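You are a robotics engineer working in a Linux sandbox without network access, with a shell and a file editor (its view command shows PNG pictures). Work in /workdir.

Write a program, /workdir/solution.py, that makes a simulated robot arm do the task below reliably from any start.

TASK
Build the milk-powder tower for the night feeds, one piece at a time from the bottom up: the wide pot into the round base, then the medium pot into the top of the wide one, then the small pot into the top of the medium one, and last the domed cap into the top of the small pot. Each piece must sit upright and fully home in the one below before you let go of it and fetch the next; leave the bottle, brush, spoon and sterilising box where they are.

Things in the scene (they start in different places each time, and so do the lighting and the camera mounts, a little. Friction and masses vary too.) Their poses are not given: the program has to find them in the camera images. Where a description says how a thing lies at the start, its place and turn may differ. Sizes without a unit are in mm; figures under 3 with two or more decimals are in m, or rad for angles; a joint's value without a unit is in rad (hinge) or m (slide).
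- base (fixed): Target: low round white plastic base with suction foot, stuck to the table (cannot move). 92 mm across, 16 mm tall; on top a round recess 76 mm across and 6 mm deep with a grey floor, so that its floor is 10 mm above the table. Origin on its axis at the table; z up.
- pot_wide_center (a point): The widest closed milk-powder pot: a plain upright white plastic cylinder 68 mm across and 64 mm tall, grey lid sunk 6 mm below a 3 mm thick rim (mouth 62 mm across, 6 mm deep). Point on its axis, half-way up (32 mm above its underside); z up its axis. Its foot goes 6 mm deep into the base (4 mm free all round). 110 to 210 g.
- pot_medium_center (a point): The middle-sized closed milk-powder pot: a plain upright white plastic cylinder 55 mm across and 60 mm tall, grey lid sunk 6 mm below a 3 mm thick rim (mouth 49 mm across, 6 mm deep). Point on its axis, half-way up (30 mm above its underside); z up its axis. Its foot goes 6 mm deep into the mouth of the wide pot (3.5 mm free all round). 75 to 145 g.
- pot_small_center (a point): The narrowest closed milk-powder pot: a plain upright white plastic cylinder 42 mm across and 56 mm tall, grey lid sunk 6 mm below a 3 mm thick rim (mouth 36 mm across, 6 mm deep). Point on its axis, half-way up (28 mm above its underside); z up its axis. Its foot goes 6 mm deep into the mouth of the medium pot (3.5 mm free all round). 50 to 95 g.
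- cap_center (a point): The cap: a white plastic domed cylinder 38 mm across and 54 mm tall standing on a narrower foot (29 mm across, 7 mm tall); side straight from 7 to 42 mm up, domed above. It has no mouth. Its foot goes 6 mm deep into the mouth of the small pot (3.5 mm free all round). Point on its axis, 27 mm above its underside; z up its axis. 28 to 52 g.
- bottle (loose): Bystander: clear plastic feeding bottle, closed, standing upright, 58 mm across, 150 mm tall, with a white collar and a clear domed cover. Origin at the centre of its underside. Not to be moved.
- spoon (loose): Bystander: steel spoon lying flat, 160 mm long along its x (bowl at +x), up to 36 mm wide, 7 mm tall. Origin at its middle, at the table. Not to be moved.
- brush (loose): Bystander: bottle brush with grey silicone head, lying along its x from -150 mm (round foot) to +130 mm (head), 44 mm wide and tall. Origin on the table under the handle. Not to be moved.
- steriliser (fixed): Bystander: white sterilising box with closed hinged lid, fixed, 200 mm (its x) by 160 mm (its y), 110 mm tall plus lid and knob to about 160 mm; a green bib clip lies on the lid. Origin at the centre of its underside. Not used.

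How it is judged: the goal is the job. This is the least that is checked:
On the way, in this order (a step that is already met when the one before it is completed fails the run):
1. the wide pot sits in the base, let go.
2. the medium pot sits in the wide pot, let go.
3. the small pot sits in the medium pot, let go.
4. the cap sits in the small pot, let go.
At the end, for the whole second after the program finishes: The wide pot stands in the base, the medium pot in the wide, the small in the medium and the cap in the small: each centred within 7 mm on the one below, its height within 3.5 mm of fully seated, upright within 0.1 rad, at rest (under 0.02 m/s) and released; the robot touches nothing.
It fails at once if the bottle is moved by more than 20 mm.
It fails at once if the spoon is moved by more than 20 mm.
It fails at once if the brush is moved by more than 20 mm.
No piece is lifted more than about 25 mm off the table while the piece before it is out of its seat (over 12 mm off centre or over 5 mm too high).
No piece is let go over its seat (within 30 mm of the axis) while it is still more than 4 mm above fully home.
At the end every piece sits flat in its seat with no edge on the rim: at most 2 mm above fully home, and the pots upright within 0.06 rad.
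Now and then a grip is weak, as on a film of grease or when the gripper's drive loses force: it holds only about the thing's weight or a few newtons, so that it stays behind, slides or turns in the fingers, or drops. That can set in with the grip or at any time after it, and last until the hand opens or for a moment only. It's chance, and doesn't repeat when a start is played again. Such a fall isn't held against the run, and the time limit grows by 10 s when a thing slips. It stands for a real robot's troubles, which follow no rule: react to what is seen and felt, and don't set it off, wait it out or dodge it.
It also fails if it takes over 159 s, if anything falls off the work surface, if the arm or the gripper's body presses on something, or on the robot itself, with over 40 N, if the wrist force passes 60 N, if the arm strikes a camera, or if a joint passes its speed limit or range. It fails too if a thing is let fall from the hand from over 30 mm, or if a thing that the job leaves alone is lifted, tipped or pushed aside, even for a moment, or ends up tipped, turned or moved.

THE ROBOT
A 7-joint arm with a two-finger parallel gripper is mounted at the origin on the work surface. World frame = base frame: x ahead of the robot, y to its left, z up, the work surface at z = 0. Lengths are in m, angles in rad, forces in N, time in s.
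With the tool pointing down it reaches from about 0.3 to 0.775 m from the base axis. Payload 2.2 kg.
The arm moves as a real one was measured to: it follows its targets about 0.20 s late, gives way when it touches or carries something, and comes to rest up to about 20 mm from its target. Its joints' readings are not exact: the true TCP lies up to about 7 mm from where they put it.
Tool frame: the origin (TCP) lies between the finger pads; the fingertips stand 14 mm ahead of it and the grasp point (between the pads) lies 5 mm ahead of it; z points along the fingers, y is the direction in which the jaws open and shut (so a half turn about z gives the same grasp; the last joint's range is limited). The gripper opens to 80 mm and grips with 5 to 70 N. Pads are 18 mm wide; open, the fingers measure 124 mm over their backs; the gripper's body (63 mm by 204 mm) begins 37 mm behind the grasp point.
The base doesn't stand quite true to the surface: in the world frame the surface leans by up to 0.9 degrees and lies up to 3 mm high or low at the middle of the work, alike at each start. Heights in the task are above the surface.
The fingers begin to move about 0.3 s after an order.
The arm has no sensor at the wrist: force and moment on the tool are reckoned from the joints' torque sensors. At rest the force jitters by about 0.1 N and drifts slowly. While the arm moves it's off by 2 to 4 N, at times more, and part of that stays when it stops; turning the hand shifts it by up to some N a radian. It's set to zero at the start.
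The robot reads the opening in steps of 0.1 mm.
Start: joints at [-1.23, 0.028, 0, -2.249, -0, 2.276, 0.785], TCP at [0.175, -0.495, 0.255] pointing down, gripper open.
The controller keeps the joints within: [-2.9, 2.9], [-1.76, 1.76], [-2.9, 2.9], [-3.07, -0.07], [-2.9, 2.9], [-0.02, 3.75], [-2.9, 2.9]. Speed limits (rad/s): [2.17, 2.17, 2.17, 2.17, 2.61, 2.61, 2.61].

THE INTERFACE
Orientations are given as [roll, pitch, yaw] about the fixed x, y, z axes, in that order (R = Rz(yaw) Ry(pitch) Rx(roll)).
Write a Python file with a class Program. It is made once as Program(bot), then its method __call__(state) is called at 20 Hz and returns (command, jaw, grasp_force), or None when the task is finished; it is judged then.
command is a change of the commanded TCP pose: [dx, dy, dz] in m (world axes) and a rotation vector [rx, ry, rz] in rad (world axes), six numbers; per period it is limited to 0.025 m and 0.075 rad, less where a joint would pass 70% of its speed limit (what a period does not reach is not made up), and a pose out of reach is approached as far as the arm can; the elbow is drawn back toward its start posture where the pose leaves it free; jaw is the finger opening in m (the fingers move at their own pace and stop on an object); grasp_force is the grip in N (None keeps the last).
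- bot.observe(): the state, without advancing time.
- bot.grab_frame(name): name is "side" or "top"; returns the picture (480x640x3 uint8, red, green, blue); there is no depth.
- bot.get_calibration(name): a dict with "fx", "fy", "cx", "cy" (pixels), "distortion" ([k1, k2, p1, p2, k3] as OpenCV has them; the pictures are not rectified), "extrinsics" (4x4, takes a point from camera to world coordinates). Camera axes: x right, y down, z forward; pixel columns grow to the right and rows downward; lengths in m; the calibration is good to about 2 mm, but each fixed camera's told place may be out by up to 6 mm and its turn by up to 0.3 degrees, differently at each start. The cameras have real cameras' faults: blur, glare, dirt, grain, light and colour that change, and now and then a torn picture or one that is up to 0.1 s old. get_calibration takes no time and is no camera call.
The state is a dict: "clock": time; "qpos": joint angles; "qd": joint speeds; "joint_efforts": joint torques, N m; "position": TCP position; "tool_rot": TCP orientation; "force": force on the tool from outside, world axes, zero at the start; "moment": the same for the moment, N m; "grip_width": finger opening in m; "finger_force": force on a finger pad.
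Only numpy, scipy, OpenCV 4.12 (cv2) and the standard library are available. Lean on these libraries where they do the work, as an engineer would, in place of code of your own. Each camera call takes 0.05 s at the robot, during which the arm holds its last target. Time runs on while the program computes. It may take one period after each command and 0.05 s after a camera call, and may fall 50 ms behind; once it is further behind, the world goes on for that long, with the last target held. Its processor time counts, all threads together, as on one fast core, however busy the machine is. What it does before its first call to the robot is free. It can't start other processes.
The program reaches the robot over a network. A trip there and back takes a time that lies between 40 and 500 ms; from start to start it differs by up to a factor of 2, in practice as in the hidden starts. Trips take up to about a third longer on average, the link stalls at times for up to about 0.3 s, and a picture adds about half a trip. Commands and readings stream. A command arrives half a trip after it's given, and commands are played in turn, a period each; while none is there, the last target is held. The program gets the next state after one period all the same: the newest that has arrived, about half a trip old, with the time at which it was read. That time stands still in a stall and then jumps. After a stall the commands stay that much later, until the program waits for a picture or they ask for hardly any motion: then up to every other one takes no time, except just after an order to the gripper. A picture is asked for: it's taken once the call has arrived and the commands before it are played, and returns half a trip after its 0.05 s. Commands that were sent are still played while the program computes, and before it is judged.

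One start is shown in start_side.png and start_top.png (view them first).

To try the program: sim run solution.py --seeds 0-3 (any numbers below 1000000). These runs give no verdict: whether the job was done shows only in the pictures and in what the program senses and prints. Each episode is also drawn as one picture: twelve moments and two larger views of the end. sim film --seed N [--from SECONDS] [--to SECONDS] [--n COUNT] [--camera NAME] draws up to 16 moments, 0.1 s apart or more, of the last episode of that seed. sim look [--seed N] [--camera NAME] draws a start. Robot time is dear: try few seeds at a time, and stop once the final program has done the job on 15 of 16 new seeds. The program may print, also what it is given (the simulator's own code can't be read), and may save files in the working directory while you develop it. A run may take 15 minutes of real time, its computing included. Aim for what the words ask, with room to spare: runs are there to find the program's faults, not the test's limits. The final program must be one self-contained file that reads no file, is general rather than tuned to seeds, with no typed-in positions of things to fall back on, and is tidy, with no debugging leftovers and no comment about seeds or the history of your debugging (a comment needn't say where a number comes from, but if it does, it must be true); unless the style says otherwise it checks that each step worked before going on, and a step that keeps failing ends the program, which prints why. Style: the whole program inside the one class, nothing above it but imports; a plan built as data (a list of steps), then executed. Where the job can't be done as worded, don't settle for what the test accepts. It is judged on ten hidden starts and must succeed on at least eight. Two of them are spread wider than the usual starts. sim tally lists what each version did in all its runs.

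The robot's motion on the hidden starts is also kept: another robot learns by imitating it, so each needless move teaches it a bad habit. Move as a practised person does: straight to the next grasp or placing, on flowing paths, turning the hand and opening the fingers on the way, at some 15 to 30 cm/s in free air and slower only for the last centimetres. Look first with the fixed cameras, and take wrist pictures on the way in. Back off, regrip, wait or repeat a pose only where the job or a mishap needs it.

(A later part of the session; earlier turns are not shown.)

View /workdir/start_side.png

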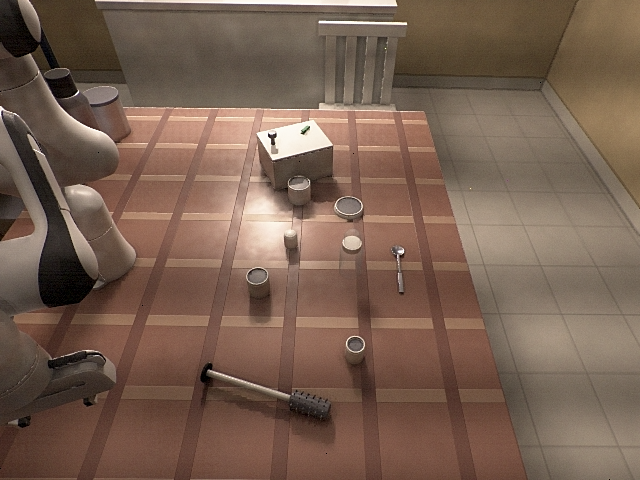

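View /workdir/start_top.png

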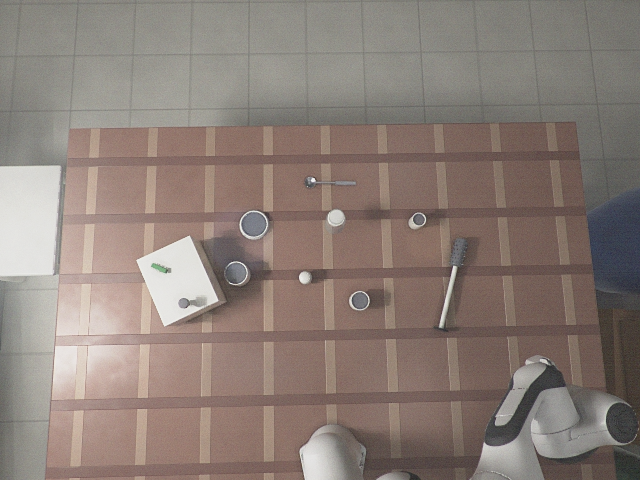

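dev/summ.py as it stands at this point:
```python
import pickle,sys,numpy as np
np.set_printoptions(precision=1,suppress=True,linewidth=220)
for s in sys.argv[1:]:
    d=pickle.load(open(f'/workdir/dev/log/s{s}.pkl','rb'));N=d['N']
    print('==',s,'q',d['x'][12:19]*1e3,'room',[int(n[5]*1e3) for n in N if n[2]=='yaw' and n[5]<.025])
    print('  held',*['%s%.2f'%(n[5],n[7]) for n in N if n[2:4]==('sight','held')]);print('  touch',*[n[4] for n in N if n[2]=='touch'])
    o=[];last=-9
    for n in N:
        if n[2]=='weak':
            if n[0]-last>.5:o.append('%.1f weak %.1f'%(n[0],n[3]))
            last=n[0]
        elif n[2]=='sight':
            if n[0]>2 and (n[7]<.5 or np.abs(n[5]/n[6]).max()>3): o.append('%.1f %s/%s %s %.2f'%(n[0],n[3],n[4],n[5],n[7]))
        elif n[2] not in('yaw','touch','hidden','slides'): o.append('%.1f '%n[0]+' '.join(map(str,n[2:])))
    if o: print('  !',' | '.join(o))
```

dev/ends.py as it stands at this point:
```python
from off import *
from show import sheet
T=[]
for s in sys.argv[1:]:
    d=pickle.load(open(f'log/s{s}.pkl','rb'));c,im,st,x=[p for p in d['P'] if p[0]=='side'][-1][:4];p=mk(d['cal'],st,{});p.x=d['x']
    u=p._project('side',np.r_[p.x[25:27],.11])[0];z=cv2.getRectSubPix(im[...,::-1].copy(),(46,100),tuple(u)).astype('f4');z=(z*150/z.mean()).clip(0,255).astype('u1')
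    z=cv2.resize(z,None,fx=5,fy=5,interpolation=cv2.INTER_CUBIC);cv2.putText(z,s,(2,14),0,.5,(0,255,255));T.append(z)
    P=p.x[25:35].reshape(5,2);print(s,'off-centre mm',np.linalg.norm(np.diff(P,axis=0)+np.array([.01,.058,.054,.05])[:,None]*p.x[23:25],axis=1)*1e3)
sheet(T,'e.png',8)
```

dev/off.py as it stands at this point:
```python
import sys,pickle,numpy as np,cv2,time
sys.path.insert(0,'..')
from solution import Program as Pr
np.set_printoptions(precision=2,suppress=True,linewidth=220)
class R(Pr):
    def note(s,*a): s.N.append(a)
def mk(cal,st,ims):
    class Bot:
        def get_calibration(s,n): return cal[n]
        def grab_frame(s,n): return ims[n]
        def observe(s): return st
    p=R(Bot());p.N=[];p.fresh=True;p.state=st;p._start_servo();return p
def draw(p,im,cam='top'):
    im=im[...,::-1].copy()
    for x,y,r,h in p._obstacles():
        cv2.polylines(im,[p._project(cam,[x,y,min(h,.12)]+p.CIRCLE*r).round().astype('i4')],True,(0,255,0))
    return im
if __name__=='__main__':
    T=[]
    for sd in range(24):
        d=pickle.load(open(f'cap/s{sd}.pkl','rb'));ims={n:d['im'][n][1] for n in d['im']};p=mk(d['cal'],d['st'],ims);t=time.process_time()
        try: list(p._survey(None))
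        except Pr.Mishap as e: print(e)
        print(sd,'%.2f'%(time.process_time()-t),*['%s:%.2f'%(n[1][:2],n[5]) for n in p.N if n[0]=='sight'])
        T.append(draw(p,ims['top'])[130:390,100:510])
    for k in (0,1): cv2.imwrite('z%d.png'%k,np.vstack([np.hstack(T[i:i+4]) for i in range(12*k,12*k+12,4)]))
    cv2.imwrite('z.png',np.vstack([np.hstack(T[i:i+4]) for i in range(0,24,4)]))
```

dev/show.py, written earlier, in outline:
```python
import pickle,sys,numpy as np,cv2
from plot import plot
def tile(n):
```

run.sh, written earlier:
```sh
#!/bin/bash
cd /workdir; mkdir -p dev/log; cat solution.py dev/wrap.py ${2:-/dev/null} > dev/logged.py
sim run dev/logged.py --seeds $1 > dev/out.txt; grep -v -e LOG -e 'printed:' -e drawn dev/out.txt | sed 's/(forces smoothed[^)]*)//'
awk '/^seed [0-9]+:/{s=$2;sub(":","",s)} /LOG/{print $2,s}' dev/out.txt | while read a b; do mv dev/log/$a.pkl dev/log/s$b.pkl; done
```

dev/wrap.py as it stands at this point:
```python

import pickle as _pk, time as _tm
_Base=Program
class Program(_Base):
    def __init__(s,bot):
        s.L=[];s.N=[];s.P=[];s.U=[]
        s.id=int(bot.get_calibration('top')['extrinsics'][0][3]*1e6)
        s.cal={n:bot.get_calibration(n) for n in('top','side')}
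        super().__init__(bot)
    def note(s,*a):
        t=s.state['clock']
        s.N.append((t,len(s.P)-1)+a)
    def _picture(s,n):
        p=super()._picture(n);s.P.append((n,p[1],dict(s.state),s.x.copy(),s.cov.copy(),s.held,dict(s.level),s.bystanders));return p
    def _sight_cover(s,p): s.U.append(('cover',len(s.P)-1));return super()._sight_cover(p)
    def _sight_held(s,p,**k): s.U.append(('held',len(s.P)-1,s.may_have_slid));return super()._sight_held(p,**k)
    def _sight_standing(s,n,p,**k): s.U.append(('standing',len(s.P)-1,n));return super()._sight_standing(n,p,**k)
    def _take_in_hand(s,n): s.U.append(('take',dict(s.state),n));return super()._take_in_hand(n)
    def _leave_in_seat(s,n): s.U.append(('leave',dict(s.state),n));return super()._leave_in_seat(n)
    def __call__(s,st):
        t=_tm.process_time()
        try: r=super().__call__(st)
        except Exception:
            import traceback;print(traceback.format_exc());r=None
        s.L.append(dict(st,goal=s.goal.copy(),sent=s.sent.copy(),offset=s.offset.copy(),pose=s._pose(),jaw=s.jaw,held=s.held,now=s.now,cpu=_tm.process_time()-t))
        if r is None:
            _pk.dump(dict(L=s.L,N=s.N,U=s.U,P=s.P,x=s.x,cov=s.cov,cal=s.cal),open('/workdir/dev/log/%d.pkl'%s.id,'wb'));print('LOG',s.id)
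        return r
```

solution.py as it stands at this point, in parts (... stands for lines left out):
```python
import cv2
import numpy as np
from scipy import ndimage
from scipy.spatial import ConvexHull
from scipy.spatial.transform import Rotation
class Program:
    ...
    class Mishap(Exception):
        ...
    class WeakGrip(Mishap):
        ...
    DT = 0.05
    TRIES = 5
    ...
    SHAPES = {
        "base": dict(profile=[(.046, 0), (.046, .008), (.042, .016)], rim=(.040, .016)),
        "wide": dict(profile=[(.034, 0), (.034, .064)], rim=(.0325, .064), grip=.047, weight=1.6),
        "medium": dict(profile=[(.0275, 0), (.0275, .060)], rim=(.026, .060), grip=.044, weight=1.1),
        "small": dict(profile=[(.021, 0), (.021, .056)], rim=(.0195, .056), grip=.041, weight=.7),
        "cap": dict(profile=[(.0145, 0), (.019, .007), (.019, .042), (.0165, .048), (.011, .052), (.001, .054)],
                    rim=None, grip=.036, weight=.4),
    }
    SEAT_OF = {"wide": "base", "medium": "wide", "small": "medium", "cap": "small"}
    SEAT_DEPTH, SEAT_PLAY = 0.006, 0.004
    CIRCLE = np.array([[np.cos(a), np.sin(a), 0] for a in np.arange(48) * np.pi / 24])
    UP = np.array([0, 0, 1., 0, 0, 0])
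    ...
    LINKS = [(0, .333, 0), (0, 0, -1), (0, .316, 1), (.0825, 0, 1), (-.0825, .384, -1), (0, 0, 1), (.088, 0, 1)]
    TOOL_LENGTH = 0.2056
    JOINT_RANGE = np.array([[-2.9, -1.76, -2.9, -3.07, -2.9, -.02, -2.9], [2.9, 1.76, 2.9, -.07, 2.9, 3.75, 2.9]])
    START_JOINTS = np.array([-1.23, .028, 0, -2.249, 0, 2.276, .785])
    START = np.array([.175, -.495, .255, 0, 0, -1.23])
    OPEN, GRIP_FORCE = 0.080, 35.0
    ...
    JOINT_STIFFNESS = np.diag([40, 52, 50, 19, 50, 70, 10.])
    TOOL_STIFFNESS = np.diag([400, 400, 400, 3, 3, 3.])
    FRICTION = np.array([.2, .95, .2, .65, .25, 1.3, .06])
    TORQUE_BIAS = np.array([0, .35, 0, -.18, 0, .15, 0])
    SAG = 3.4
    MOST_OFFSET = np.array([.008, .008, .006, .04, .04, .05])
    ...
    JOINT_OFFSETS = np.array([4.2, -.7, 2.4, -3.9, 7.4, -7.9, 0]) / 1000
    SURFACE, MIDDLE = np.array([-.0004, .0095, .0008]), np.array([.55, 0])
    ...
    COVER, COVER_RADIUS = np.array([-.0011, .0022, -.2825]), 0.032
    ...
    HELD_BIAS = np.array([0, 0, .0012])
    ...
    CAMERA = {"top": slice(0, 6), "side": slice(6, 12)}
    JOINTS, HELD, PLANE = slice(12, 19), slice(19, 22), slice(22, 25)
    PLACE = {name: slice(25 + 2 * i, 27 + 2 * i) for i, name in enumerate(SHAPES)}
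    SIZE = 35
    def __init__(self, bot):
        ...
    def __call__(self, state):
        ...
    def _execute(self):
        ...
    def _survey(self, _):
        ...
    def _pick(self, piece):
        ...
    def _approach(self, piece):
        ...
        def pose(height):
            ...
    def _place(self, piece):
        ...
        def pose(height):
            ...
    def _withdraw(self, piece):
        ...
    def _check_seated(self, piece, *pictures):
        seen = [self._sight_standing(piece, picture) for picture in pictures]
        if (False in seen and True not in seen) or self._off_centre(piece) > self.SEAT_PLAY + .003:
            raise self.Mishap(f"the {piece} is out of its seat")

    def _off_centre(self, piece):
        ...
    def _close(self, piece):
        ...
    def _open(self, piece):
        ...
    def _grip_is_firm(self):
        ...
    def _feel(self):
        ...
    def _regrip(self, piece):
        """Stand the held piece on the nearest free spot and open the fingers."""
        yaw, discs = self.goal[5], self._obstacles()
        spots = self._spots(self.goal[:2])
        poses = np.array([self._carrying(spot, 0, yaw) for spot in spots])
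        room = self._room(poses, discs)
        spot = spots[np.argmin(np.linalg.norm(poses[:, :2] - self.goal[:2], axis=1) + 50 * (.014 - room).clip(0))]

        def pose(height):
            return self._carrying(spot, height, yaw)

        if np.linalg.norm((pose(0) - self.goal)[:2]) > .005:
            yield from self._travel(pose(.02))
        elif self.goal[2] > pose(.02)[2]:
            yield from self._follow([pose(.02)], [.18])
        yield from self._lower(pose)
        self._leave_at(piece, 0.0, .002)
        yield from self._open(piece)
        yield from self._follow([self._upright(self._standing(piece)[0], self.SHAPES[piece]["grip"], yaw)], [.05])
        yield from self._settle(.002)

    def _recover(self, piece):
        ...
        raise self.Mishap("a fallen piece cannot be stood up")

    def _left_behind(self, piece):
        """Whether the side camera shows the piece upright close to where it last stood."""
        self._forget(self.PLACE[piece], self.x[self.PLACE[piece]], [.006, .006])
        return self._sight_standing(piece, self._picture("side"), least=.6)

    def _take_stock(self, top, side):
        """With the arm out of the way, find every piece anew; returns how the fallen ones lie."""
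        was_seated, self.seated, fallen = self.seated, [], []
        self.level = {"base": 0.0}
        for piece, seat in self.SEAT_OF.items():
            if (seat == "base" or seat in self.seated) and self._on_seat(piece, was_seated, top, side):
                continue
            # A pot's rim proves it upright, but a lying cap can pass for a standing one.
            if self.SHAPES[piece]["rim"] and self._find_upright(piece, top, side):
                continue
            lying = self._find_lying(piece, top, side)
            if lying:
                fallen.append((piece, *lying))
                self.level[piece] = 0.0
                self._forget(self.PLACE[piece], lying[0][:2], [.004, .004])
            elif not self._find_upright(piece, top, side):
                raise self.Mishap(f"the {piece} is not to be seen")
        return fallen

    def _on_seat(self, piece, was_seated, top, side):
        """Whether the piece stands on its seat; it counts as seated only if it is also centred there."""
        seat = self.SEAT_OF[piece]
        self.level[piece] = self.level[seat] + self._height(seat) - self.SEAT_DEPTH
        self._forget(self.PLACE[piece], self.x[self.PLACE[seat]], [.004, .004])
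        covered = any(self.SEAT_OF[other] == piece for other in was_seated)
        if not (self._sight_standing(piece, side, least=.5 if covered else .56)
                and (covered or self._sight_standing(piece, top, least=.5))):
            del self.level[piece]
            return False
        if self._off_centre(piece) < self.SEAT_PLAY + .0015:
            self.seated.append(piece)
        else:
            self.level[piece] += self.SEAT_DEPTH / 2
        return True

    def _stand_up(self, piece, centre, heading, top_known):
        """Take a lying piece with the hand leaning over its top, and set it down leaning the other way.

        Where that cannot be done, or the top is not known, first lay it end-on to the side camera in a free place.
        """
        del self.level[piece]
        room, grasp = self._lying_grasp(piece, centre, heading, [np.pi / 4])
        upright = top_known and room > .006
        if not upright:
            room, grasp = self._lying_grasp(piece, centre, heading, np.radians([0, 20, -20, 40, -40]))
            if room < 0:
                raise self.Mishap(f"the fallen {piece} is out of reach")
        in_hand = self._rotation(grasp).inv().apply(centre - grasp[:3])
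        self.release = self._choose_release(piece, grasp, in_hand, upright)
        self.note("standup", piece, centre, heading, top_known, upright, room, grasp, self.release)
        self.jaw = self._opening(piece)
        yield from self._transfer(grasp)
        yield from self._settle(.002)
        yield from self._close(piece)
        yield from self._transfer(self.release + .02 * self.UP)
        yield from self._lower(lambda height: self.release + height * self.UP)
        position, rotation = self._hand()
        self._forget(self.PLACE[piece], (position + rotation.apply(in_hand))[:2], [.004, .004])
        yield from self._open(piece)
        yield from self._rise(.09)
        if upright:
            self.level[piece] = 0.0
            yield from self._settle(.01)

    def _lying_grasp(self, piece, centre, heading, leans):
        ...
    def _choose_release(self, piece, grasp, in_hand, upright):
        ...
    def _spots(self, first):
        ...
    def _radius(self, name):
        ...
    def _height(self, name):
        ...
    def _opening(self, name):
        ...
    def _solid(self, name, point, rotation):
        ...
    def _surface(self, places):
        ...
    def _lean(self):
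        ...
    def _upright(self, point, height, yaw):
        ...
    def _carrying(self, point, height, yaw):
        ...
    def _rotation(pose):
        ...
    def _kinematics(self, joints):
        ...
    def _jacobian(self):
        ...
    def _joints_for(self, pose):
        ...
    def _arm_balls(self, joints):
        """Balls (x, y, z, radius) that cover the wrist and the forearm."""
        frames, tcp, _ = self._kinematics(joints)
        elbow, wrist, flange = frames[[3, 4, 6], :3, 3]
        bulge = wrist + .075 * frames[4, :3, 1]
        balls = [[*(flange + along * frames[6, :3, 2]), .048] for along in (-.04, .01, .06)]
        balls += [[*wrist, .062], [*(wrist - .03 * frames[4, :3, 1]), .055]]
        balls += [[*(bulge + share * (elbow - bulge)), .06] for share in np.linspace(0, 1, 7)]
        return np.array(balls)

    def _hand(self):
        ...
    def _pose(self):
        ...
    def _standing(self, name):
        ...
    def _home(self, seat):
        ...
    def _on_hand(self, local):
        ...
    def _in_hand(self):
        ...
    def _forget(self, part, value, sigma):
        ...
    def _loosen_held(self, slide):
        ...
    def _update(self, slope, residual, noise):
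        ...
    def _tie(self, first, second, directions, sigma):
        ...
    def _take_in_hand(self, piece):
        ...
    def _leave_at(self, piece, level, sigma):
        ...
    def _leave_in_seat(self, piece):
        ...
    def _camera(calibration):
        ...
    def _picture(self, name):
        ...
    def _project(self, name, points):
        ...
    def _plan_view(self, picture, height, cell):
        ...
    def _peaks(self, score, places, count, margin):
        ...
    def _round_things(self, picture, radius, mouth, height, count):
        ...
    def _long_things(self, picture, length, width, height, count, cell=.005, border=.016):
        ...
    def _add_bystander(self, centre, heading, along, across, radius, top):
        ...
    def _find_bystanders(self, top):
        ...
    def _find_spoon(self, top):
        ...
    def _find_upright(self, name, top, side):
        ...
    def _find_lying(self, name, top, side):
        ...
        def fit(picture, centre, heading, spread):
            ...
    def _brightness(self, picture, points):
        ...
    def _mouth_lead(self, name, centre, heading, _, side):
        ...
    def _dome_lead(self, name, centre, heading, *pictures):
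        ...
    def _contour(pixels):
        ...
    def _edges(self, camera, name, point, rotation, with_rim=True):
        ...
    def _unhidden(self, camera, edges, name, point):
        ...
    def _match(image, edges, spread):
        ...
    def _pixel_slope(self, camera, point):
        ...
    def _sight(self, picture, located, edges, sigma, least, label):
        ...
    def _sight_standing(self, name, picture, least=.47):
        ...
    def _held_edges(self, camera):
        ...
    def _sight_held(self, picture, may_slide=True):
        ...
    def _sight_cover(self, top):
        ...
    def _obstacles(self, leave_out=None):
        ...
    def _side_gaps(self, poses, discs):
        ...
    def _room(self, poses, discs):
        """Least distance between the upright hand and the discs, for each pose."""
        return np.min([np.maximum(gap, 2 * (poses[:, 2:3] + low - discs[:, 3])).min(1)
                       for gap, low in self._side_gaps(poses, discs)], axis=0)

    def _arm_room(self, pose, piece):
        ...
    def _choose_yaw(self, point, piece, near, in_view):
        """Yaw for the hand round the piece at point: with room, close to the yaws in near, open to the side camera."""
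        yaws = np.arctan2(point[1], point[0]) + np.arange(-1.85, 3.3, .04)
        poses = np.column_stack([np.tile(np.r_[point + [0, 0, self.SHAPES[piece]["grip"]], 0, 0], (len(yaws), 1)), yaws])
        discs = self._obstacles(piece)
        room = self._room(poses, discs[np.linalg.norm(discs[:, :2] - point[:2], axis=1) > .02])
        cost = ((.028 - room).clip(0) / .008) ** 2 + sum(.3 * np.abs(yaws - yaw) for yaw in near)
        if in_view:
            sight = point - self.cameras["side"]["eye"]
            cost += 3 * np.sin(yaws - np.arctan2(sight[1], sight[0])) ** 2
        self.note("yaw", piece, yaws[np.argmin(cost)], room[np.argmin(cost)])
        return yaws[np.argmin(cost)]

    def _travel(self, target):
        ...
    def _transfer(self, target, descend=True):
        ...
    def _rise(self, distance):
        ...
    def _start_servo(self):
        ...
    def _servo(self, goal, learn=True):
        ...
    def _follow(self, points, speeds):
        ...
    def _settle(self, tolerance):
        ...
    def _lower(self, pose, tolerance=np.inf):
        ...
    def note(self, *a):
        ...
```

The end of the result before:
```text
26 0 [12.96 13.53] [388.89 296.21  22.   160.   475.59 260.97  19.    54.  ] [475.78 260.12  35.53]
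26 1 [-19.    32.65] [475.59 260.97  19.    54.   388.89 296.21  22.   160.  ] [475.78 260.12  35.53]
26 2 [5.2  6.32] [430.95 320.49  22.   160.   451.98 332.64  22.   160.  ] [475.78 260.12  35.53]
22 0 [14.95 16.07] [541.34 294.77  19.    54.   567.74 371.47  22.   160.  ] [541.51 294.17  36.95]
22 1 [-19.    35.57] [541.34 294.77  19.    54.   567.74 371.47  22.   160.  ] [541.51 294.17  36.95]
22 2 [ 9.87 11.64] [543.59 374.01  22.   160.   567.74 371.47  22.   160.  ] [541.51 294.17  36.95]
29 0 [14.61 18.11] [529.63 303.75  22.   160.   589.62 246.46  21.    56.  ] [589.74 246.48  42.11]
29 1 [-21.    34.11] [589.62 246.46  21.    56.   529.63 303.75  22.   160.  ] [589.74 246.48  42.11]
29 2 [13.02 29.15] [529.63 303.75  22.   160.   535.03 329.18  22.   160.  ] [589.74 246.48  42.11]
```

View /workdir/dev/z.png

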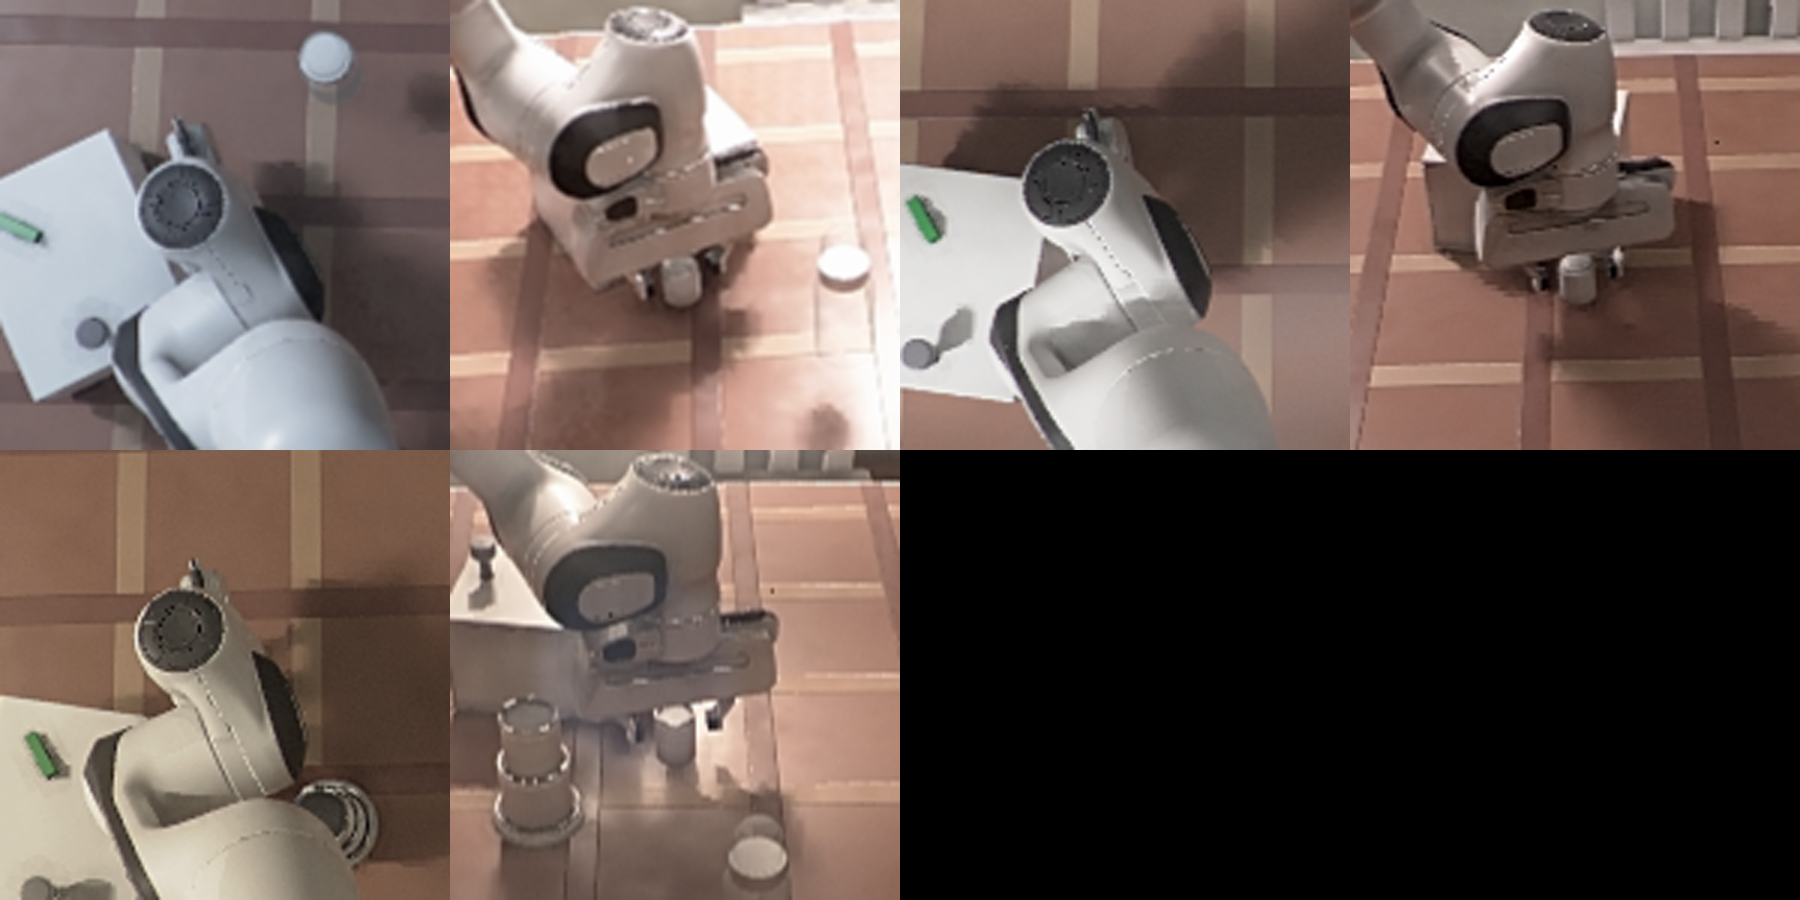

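```bash
cd /workdir; python3 - <<'E'
s=open('solution.py').read()
def rep(a,b):
    global s
    assert s.count(a)==1,a
    s=s.replace(a,b)
def sect(a,b,new):
    global s
    i=s.index(a);j=s.index(b,i);s=s[:i]+new+s[j:]
rep("grip=.036","grip=.039")
rep('''        """Balls (x, y, z, radius) that cover the wrist and the forearm."""
        frames, tcp, _ = self._kinematics(joints)
        elbow, wrist, flange = frames[[3, 4, 6], :3, 3]''','''        """Balls (x, y, z, radius) that cover the arm from the wrist back to the elbow."""
        frames = self._kinematics(joints)[0]
        upper_arm, elbow, wrist, flange = frames[[2, 3, 4, 6], :3, 3]''')
rep('''        return np.array(balls)
''','''        balls += [[*(elbow + share * (wrist - elbow)), .075] for share in (.2, .35, .5)]
        balls += [[*(elbow + side * frames[3, :3, 2]), .075] for side in (-.05, .05)] + [[*upper_arm, .09]]
        return np.array(balls)
''')
rep("room = self._room(poses, discs)\n","room = self._room(poses, discs).min(0)\n")
rep('"""Least distance between the upright hand and the discs, for each pose."""\n        return np.min([','"""Least distance to the discs, for each part of the upright hand and each pose."""\n        return np.array([')
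rep("for gap, low in self._side_gaps(poses, discs)], axis=0)","for gap, low in self._side_gaps(poses, discs)])")
rep("cost = ((.028 - room).clip(0) / .008) ** 2 + sum(","cost = np.sum(((.028 - room).clip(0) / .008) ** 2, axis=0) + sum(")
rep("room[np.argmin(cost)])","room[:2, np.argmin(cost)].min())")
sect("    def _take_stock","    def _stand_up",'''    def _take_stock(self, top, side):
        """With the arm out of the way, find every piece anew; returns how the fallen ones lie."""
        self.level, self.seated, fallen = {"base": 0.0}, [], []
        for piece in self.SEAT_OF:
            if self._on_seat(piece, top, side, .58):
                continue
            # A pot's rim proves it upright, but a lying cap can pass for a standing one.
            if self.SHAPES[piece]["rim"] and self._find_upright(piece, top, side):
                continue
            lying = self._find_lying(piece, top, side)
            if lying:
                fallen.append((piece, *lying))
                self.level[piece] = 0.0
                self._forget(self.PLACE[piece], lying[0][:2], [.004, .004])
            elif not (self._find_upright(piece, top, side) or self._on_seat(piece, top, side, .4)):
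                raise self.Mishap(f"the {piece} is not to be seen")
        return fallen

    def _on_seat(self, piece, top, side, least):
        """Whether the piece stands on its seat; it counts as seated only if it is also centred there."""
        seat = self.SEAT_OF[piece]
        if seat != "base" and seat not in self.seated:
            return False
        self.level[piece] = self.level[seat] + self._height(seat) - self.SEAT_DEPTH
        self._forget(self.PLACE[piece], self.x[self.PLACE[seat]], [.004, .004])
        if not self._sight_standing(piece, side, least):
            del self.level[piece]
            return False
        self._sight_standing(piece, top, .55)
        if self._off_centre(piece) < self.SEAT_PLAY + .001:
            self.seated.append(piece)
        else:
            self.level[piece] += self.SEAT_DEPTH / 2
        return True

''')
rep("seen = [self._sight_standing(piece, picture) for picture in pictures]","seen = [self._sight_standing(piece, picture, .47 if picture[0] == \"top\" else .42) for picture in pictures]")
open('solution.py','w').write(s)
w=open('dev/wrap.py').read()
w=w.replace("def _sight_standing(s,n,p,**k): s.U.append(('standing',len(s.P)-1,n));return super()._sight_standing(n,p,**k)","def _sight_standing(s,n,p,*a,**k): s.U.append(('standing',len(s.P)-1,n));return super()._sight_standing(n,p,*a,**k)")
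open('dev/wrap.py','w').write(w)
E
cat > dev/drop2.py <<'E'
class Program(Program):
    done=False;t0=None
    def _servo(s,goal,learn=True):
        c=super()._servo(goal,learn);victim=['cap','small','medium','cap','wide','small'][s.id%6]
        if s.held==victim and not s.done and s.bound_for is not None and s.t0 is None:
            s.d0=getattr(s,'d0',np.linalg.norm((goal-s.bound_for)[:2]))
            if np.linalg.norm((goal-s.bound_for)[:2])<s.d0*.8: s.t0=s.now;s.w=s.state['grip_width'];print('drop',victim,s.now)
        if s.t0 is not None and not s.done:
            if s.now-s.t0>.2: s.done=True
            return c[0],s.w+.003,c[2]
        return c
    def _grip_is_firm(s): return (s.t0 is not None and s.now-s.t0<1) or super()._grip_is_firm()
E
dev/run.sh 30-35 dev/drop2.py; cd dev; python3 summ.py {30..35} | sed 's/np.float[0-9]*//g' | grep -v held | cut -c1-1800; python3 ends.py {30..35}
```

```text
seed 30: ran (130.43 s, 5.0 s of it while the program computed)
  peaks : {'wrist_N': 9.24, 'joint_speed': 0.7}
    drop cap 36.208299999999994
    At 36.9 s: the cap slipped out of the fingers.
    At 85.5 s: the fingers did not close on the cap.
    At 100.0 s: the fingers did not close on the cap.
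    At 114.5 s: the fingers did not close on the cap.
    Stopped after 5 failures of one step: the fingers did not close on the cap.
seed 31: stopped at 159.01 s: out of time (159.01 s, 5.55 s of it while the program computed)
  peaks : {'wrist_N': 10.76, 'joint_speed': 0.7}
    drop cap 35.3
    At 36.0 s: the cap slipped out of the fingers.
    At 133.4 s: the cap does not go home.
    At 154.6 s: the fingers did not close on the cap.
seed 32: ran (92.85 s, 3.66 s of it while the program computed)
  peaks : {'wrist_N': 10.19, 'joint_speed': 0.56}
    drop cap 34.824999999999996
    At 35.5 s: the cap slipped out of the fingers.
    At 82.3 s: the grip on the cap has gone weak.
    The tower stands.
seed 33: ran (43.47 s, 3.84 s of it while the program computed)
  peaks : {'wrist_N': 7.21, 'joint_speed': 0.5}
    drop small 25.475000000000023
    At 26.2 s: the small slipped out of the fingers.
    At 31.8 s: the fallen small is out of reach.
    At 35.0 s: the fallen small is out of reach.
    At 38.2 s: the fallen small is out of reach.
    Stopped after 5 failures of one step: the small is not to be seen.
seed 34: ran (139.27 s, 7.03 s of it while the program computed)
  peaks : {'wrist_N': 7.4, 'joint_speed': 0.68}
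    At 24.8 s: the grip on the small has gone weak.
    At 27.6 s: the grip on the small has gone weak.
    drop cap 39.808299999999996
    At 40.5 s: the cap slipped out of the fingers.
    At 91.9 s: the fingers did not close on the cap.
    At 107.2 s: the fingers did not close on the cap.
    At 122.5 s: the fingers did not close on the cap.
    Stopped after 5 failures of one step: the fingers did not close on the cap.
seed 35: ran (94.21 s, 1.66 s of it while the program computed)
  peaks : {'wrist_N': 25.19, 'joint_speed': 0.7}
    drop medium 15.950000000000015
    At 16.6 s: the medium slipped out of the fingers.
    At 67.8 s: the grip on the small has gone weak.
    The tower stands.
6 run
== 30 q [ 5.2  0.3  2.4 -4.5  8.7 -8.5  0. ] room []
  touch [0.1 1.  0.2] [0.7 0.8 0.2] [0.3 0.3 0.4]
30 off-centre mm [ 0.54  0.72  0.55 89.36]
Traceback (most recent call last):
  File "/workdir/dev/summ.py", line 4, in <module>
    d=pickle.load(open(f'/workdir/dev/log/s{s}.pkl','rb'));N=d['N']
                  ~~~~^^^^^^^^^^^^^^^^^^^^^^^^^^^^^^^^^^^
FileNotFoundError: [Errno 2] No such file or directory: '/workdir/dev/log/s31.pkl'
Traceback (most recent call last):
  File "/workdir/dev/ends.py", line 5, in <module>
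    d=pickle.load(open(f'log/s{s}.pkl','rb'));c,im,st,x=[p for p in d['P'] if p[0]=='side'][-1][:4];p=mk(d['cal'],st,{});p.x=d['x']
                  ~~~~^^^^^^^^^^^^^^^^^^^^^^
FileNotFoundError: [Errno 2] No such file or directory: 'log/s31.pkl'
```

```bash
cd /workdir/dev; cat > rec.py <<'E'
from off import *
from show import sheet
T=[]
for s in sys.argv[1:]:
    d=pickle.load(open(f'log/s{s}.pkl','rb'));print('==',s);last=None
    for n in d['N']:
        if n[2] in('lying','lead','standup') and not(n[2]=='lying' and n[4]<1): print('  %.1f'%n[0],n[2],*[np.round(a,2) if not isinstance(a,str) else a for a in n[3:]])
    ts=sorted({n[1] for n in d['N'] if n[2]=='lying'})[:4]
    for i in ts:
        a=np.vstack([d['P'][i-1][1][150:400,190:480],d['P'][i][1][140:390,190:480]])[...,::-1];a=cv2.resize(a,None,fx=1.05,fy=1.05);cv2.putText(a,'%s %.0f'%(s,d['P'][i][2]['clock']),(2,14),0,.5,(0,255,255));T.append(a)
sheet(T,'z.png',6)
E
python3 rec.py 30 32 33 34 35
```

View /workdir/dev/z.png

```text
== 30
  41.4 lying cap 1.26 [ 0.6  -0.16  0.02] 1.72
  41.4 lead -7.75
Traceback (most recent call last):
numpy._core._exceptions._UFuncOutputCastingError: Cannot cast ufunc 'multiply' output from dtype('float64') to dtype('bool') with casting rule 'same_kind'

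During handling of the above exception, another exception occurred:

Traceback (most recent call last):
  File "/workdir/dev/rec.py", line 7, in <module>
    if n[2] in('lying','lead','standup') and not(n[2]=='lying' and n[4]<1): print('  %.1f'%n[0],n[2],*[np.round(a,2) if not isinstance(a,str) else a for a in n[3:]])
                                                                                                       ~~~~~~~~^^^^^
numpy._core._exceptions._UFuncOutputCastingError: Cannot cast ufunc 'multiply' output from dtype('float64') to dtype('bool') with casting rule 'same_kind'
```

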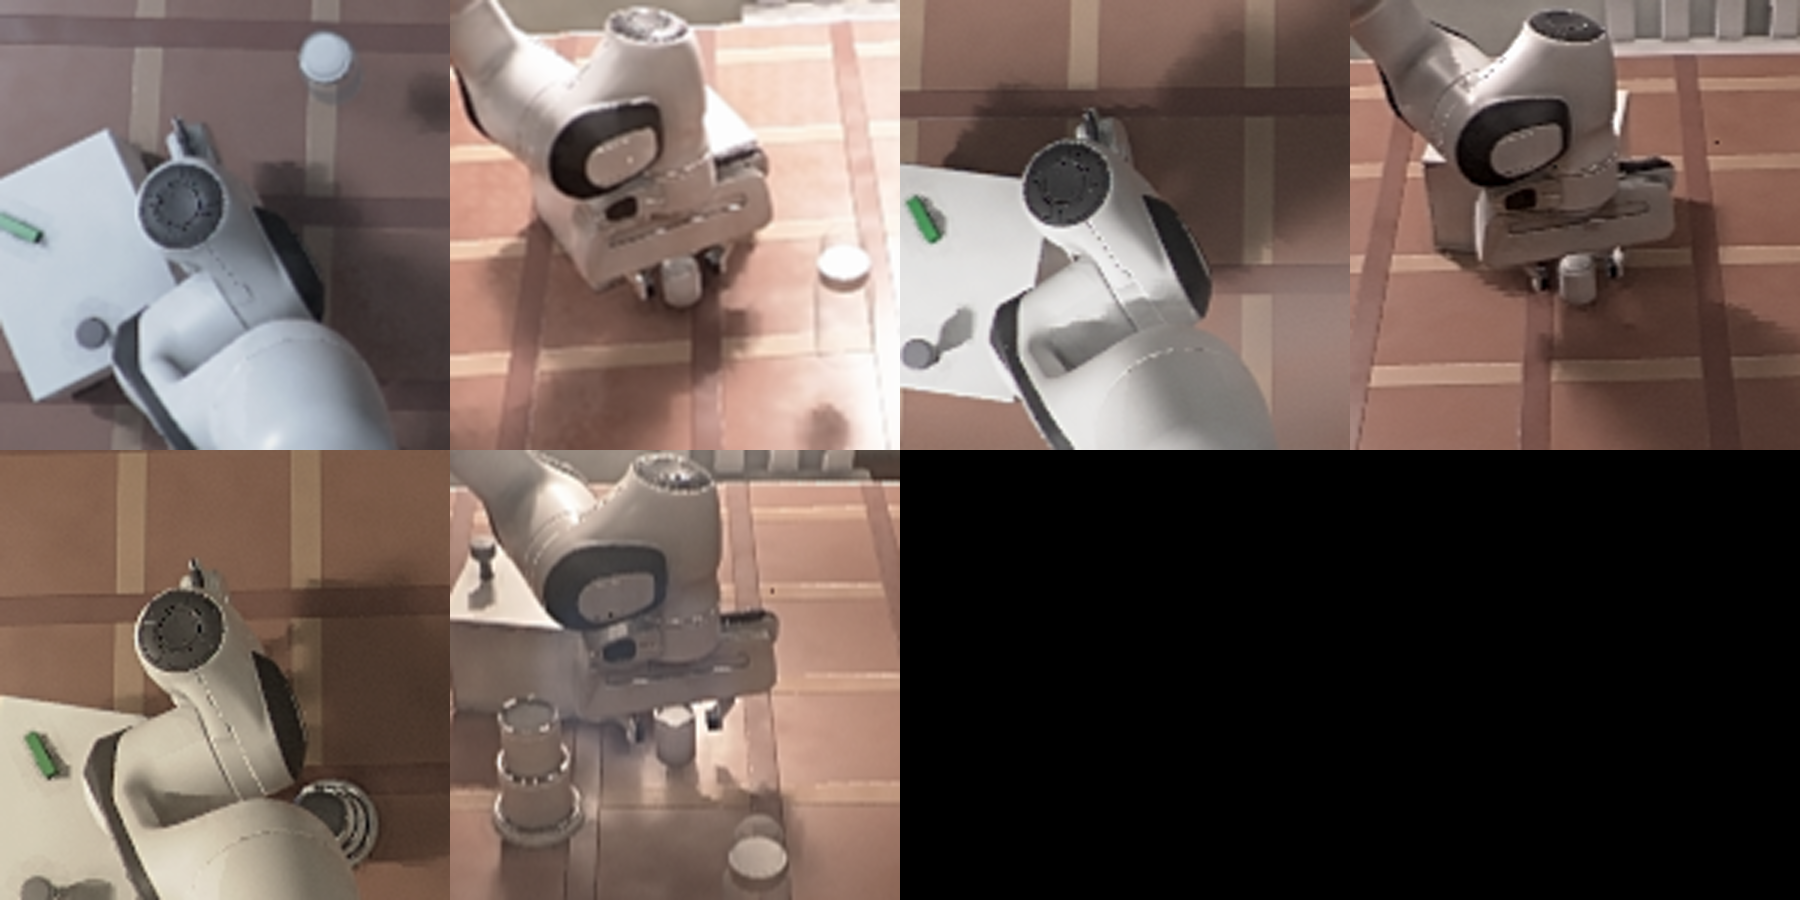

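```bash
cd /workdir/dev; sed -i 's/np.round(a,2) if/np.round(a*1.,2) if/' rec.py; python3 rec.py 30 32 33 34 35
```

View /workdir/dev/z.png

```text
== 30
  41.4 lying cap 1.26 [ 0.6  -0.16  0.02] 1.72
  41.4 lead -7.75
  41.4 standup cap [ 0.6  -0.16  0.02] 4.86 1.0 0.0 0.02 [ 0.6  -0.16  0.03 -0.35 -0.05 -1.42] [ 0.5  -0.09  0.03 -0.35 -0.   -1.57]
  57.8 lying cap 1.6 [ 0.5  -0.09  0.02] 1.62
  57.8 lead -9.12
  57.8 standup cap [ 0.5  -0.09  0.02] 4.76 1.0 1.0 0.02 [ 0.5  -0.1   0.02  0.78  0.04 -1.53] [ 0.5  -0.09  0.03 -0.73 -0.3  -1.18]
  78.3 lying cap 1.48 [ 0.58 -0.16  0.02] 2.3
  78.3 lead -5.48
  78.3 standup cap [ 0.58 -0.16  0.02] 5.45 1.0 0.0 0.02 [ 0.58 -0.16  0.03  0.    0.   -0.84] [ 0.5  -0.09  0.03  0.    0.   -1.57]
  92.8 lying cap 1.47 [ 0.58 -0.16  0.02] 2.3
  92.8 lead -5.5
  92.8 standup cap [ 0.58 -0.16  0.02] 5.45 1.0 0.0 0.02 [ 0.58 -0.16  0.03  0.    0.   -0.84] [ 0.5  -0.09  0.03  0.    0.   -1.57]
  107.2 lying cap 1.46 [ 0.58 -0.16  0.02] 2.3
  107.2 lead -4.87
  107.2 standup cap [ 0.58 -0.16  0.02] 5.45 1.0 0.0 0.02 [ 0.58 -0.16  0.03  0.    0.   -0.84] [ 0.5  -0.09  0.03  0.    0.   -1.57]
  121.7 lying cap 1.46 [ 0.58 -0.16  0.02] 2.3
  121.7 lead -5.49
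  121.7 standup cap [ 0.58 -0.16  0.02] 5.45 1.0 0.0 0.02 [ 0.58 -0.16  0.03  0.    0.   -0.84] [ 0.5  -0.09  0.03  0.    0.   -1.57]
== 32
  40.1 lying cap 1.28 [ 0.55 -0.07  0.02] 1.05
  40.1 lead 21.14
  40.1 standup cap [ 0.55 -0.07  0.02] 1.05 1.0 0.0 0.02 [ 0.55 -0.07  0.03 -0.    0.   -2.09] [ 0.53 -0.18  0.03  0.    0.   -1.57]
  56.4 lying cap 1.28 [ 0.53 -0.18  0.02] 1.56
  56.4 lead 23.19
  56.4 standup cap [ 0.53 -0.18  0.02] 1.56 1.0 1.0 0.02 [ 0.53 -0.17  0.02 -0.79  0.01  1.56] [ 0.53 -0.18  0.03  0.79 -0.    1.57]
  77.1 lying cap 1.0 [ 0.53 -0.16  0.02] 4.68
== 33
  31.8 lying small 1.15 [ 0.57 -0.01  0.02] 0.58
  31.8 lead 1.02
  31.8 lying cap 1.35 [0.52 0.22 0.02] 2.99
  31.8 lead 7.84
  35.0 lying small 1.19 [ 0.57 -0.01  0.02] 0.52
  35.0 lead 0.92
  35.0 lying cap 1.34 [0.52 0.22 0.02] 2.93
  35.0 lead 7.39
  38.2 lying small 1.16 [ 0.57 -0.01  0.02] 0.58
  38.2 lead 1.02
  38.2 lying cap 1.36 [0.52 0.22 0.02] 2.93
  38.2 lead 7.22
  41.3 lying small 1.15 [ 0.57 -0.01  0.02] 0.58
== 34
  45.2 lying cap 1.45 [ 0.59 -0.    0.02] 1.03
  45.2 lead -7.42
  45.2 standup cap [ 0.59 -0.    0.02] 4.17 1.0 0.0 0.03 [ 0.59 -0.    0.03  0.   -0.    1.03] [ 0.59 -0.    0.03  0.    0.    1.57]
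  62.2 lying cap 1.35 [ 0.6  -0.    0.02] 1.56
  62.2 lead -10.38
  62.2 standup cap [ 0.6  -0.    0.02] 4.7 1.0 1.0 0.04 [ 0.6  -0.01  0.02  0.79 -0.01 -1.59] [ 0.59  0.06  0.03 -0.56 -0.56 -0.79]
  83.7 lying cap 1.45 [0.62 0.01 0.02] 1.72
  83.7 lead -8.79
  83.7 standup cap [0.62 0.01 0.02] 4.86 1.0 1.0 0.07 [ 0.62  0.    0.02  0.78  0.12 -1.42] [ 0.62  0.06  0.03 -0.56 -0.56 -0.79]
  99.0 lying cap 1.3 [0.6  0.01 0.02] 1.72
  99.0 lead -11.24
  99.0 standup cap [0.6  0.01 0.02] 4.86 1.0 1.0 0.05 [ 0.6  -0.    0.02  0.78  0.12 -1.42] [ 0.59  0.06  0.03 -0.56 -0.56 -0.79]
  114.3 lying cap 1.38 [0.61 0.01 0.02] 1.66
  114.3 lead -8.37
  114.3 standup cap [0.61 0.01 0.02] 4.8 1.0 1.0 0.06 [ 0.61 -0.    0.02  0.78  0.07 -1.48] [ 0.62  0.06  0.03 -0.56 -0.56 -0.79]
  129.7 lying cap 1.39 [0.61 0.01 0.02] 1.62
  129.7 lead -9.35
  129.7 standup cap [0.61 0.01 0.02] 4.76 1.0 1.0 0.06 [ 0.61 -0.    0.02  0.78  0.04 -1.53] [ 0.62  0.06  0.03 -0.56 -0.56 -0.79]
== 35
  21.9 lying medium 1.56 [ 0.48 -0.    0.03] 0.63
  21.9 lead -0.88
  21.9 standup medium [ 0.48 -0.    0.03] 3.77 0.0 0.0 0.1 [ 0.48 -0.    0.03  0.   -0.    0.63] [ 0.48 -0.    0.03  0.    0.    1.57]
  37.7 lying medium 1.41 [ 0.48 -0.    0.03] 1.57
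  37.7 lead -1.85
  37.7 standup medium [ 0.48 -0.    0.03] 4.71 1.0 1.0 0.07 [ 0.48 -0.02  0.03  0.79 -0.   -1.57] [ 0.5   0.    0.04 -0.56 -0.56 -0.79]
```

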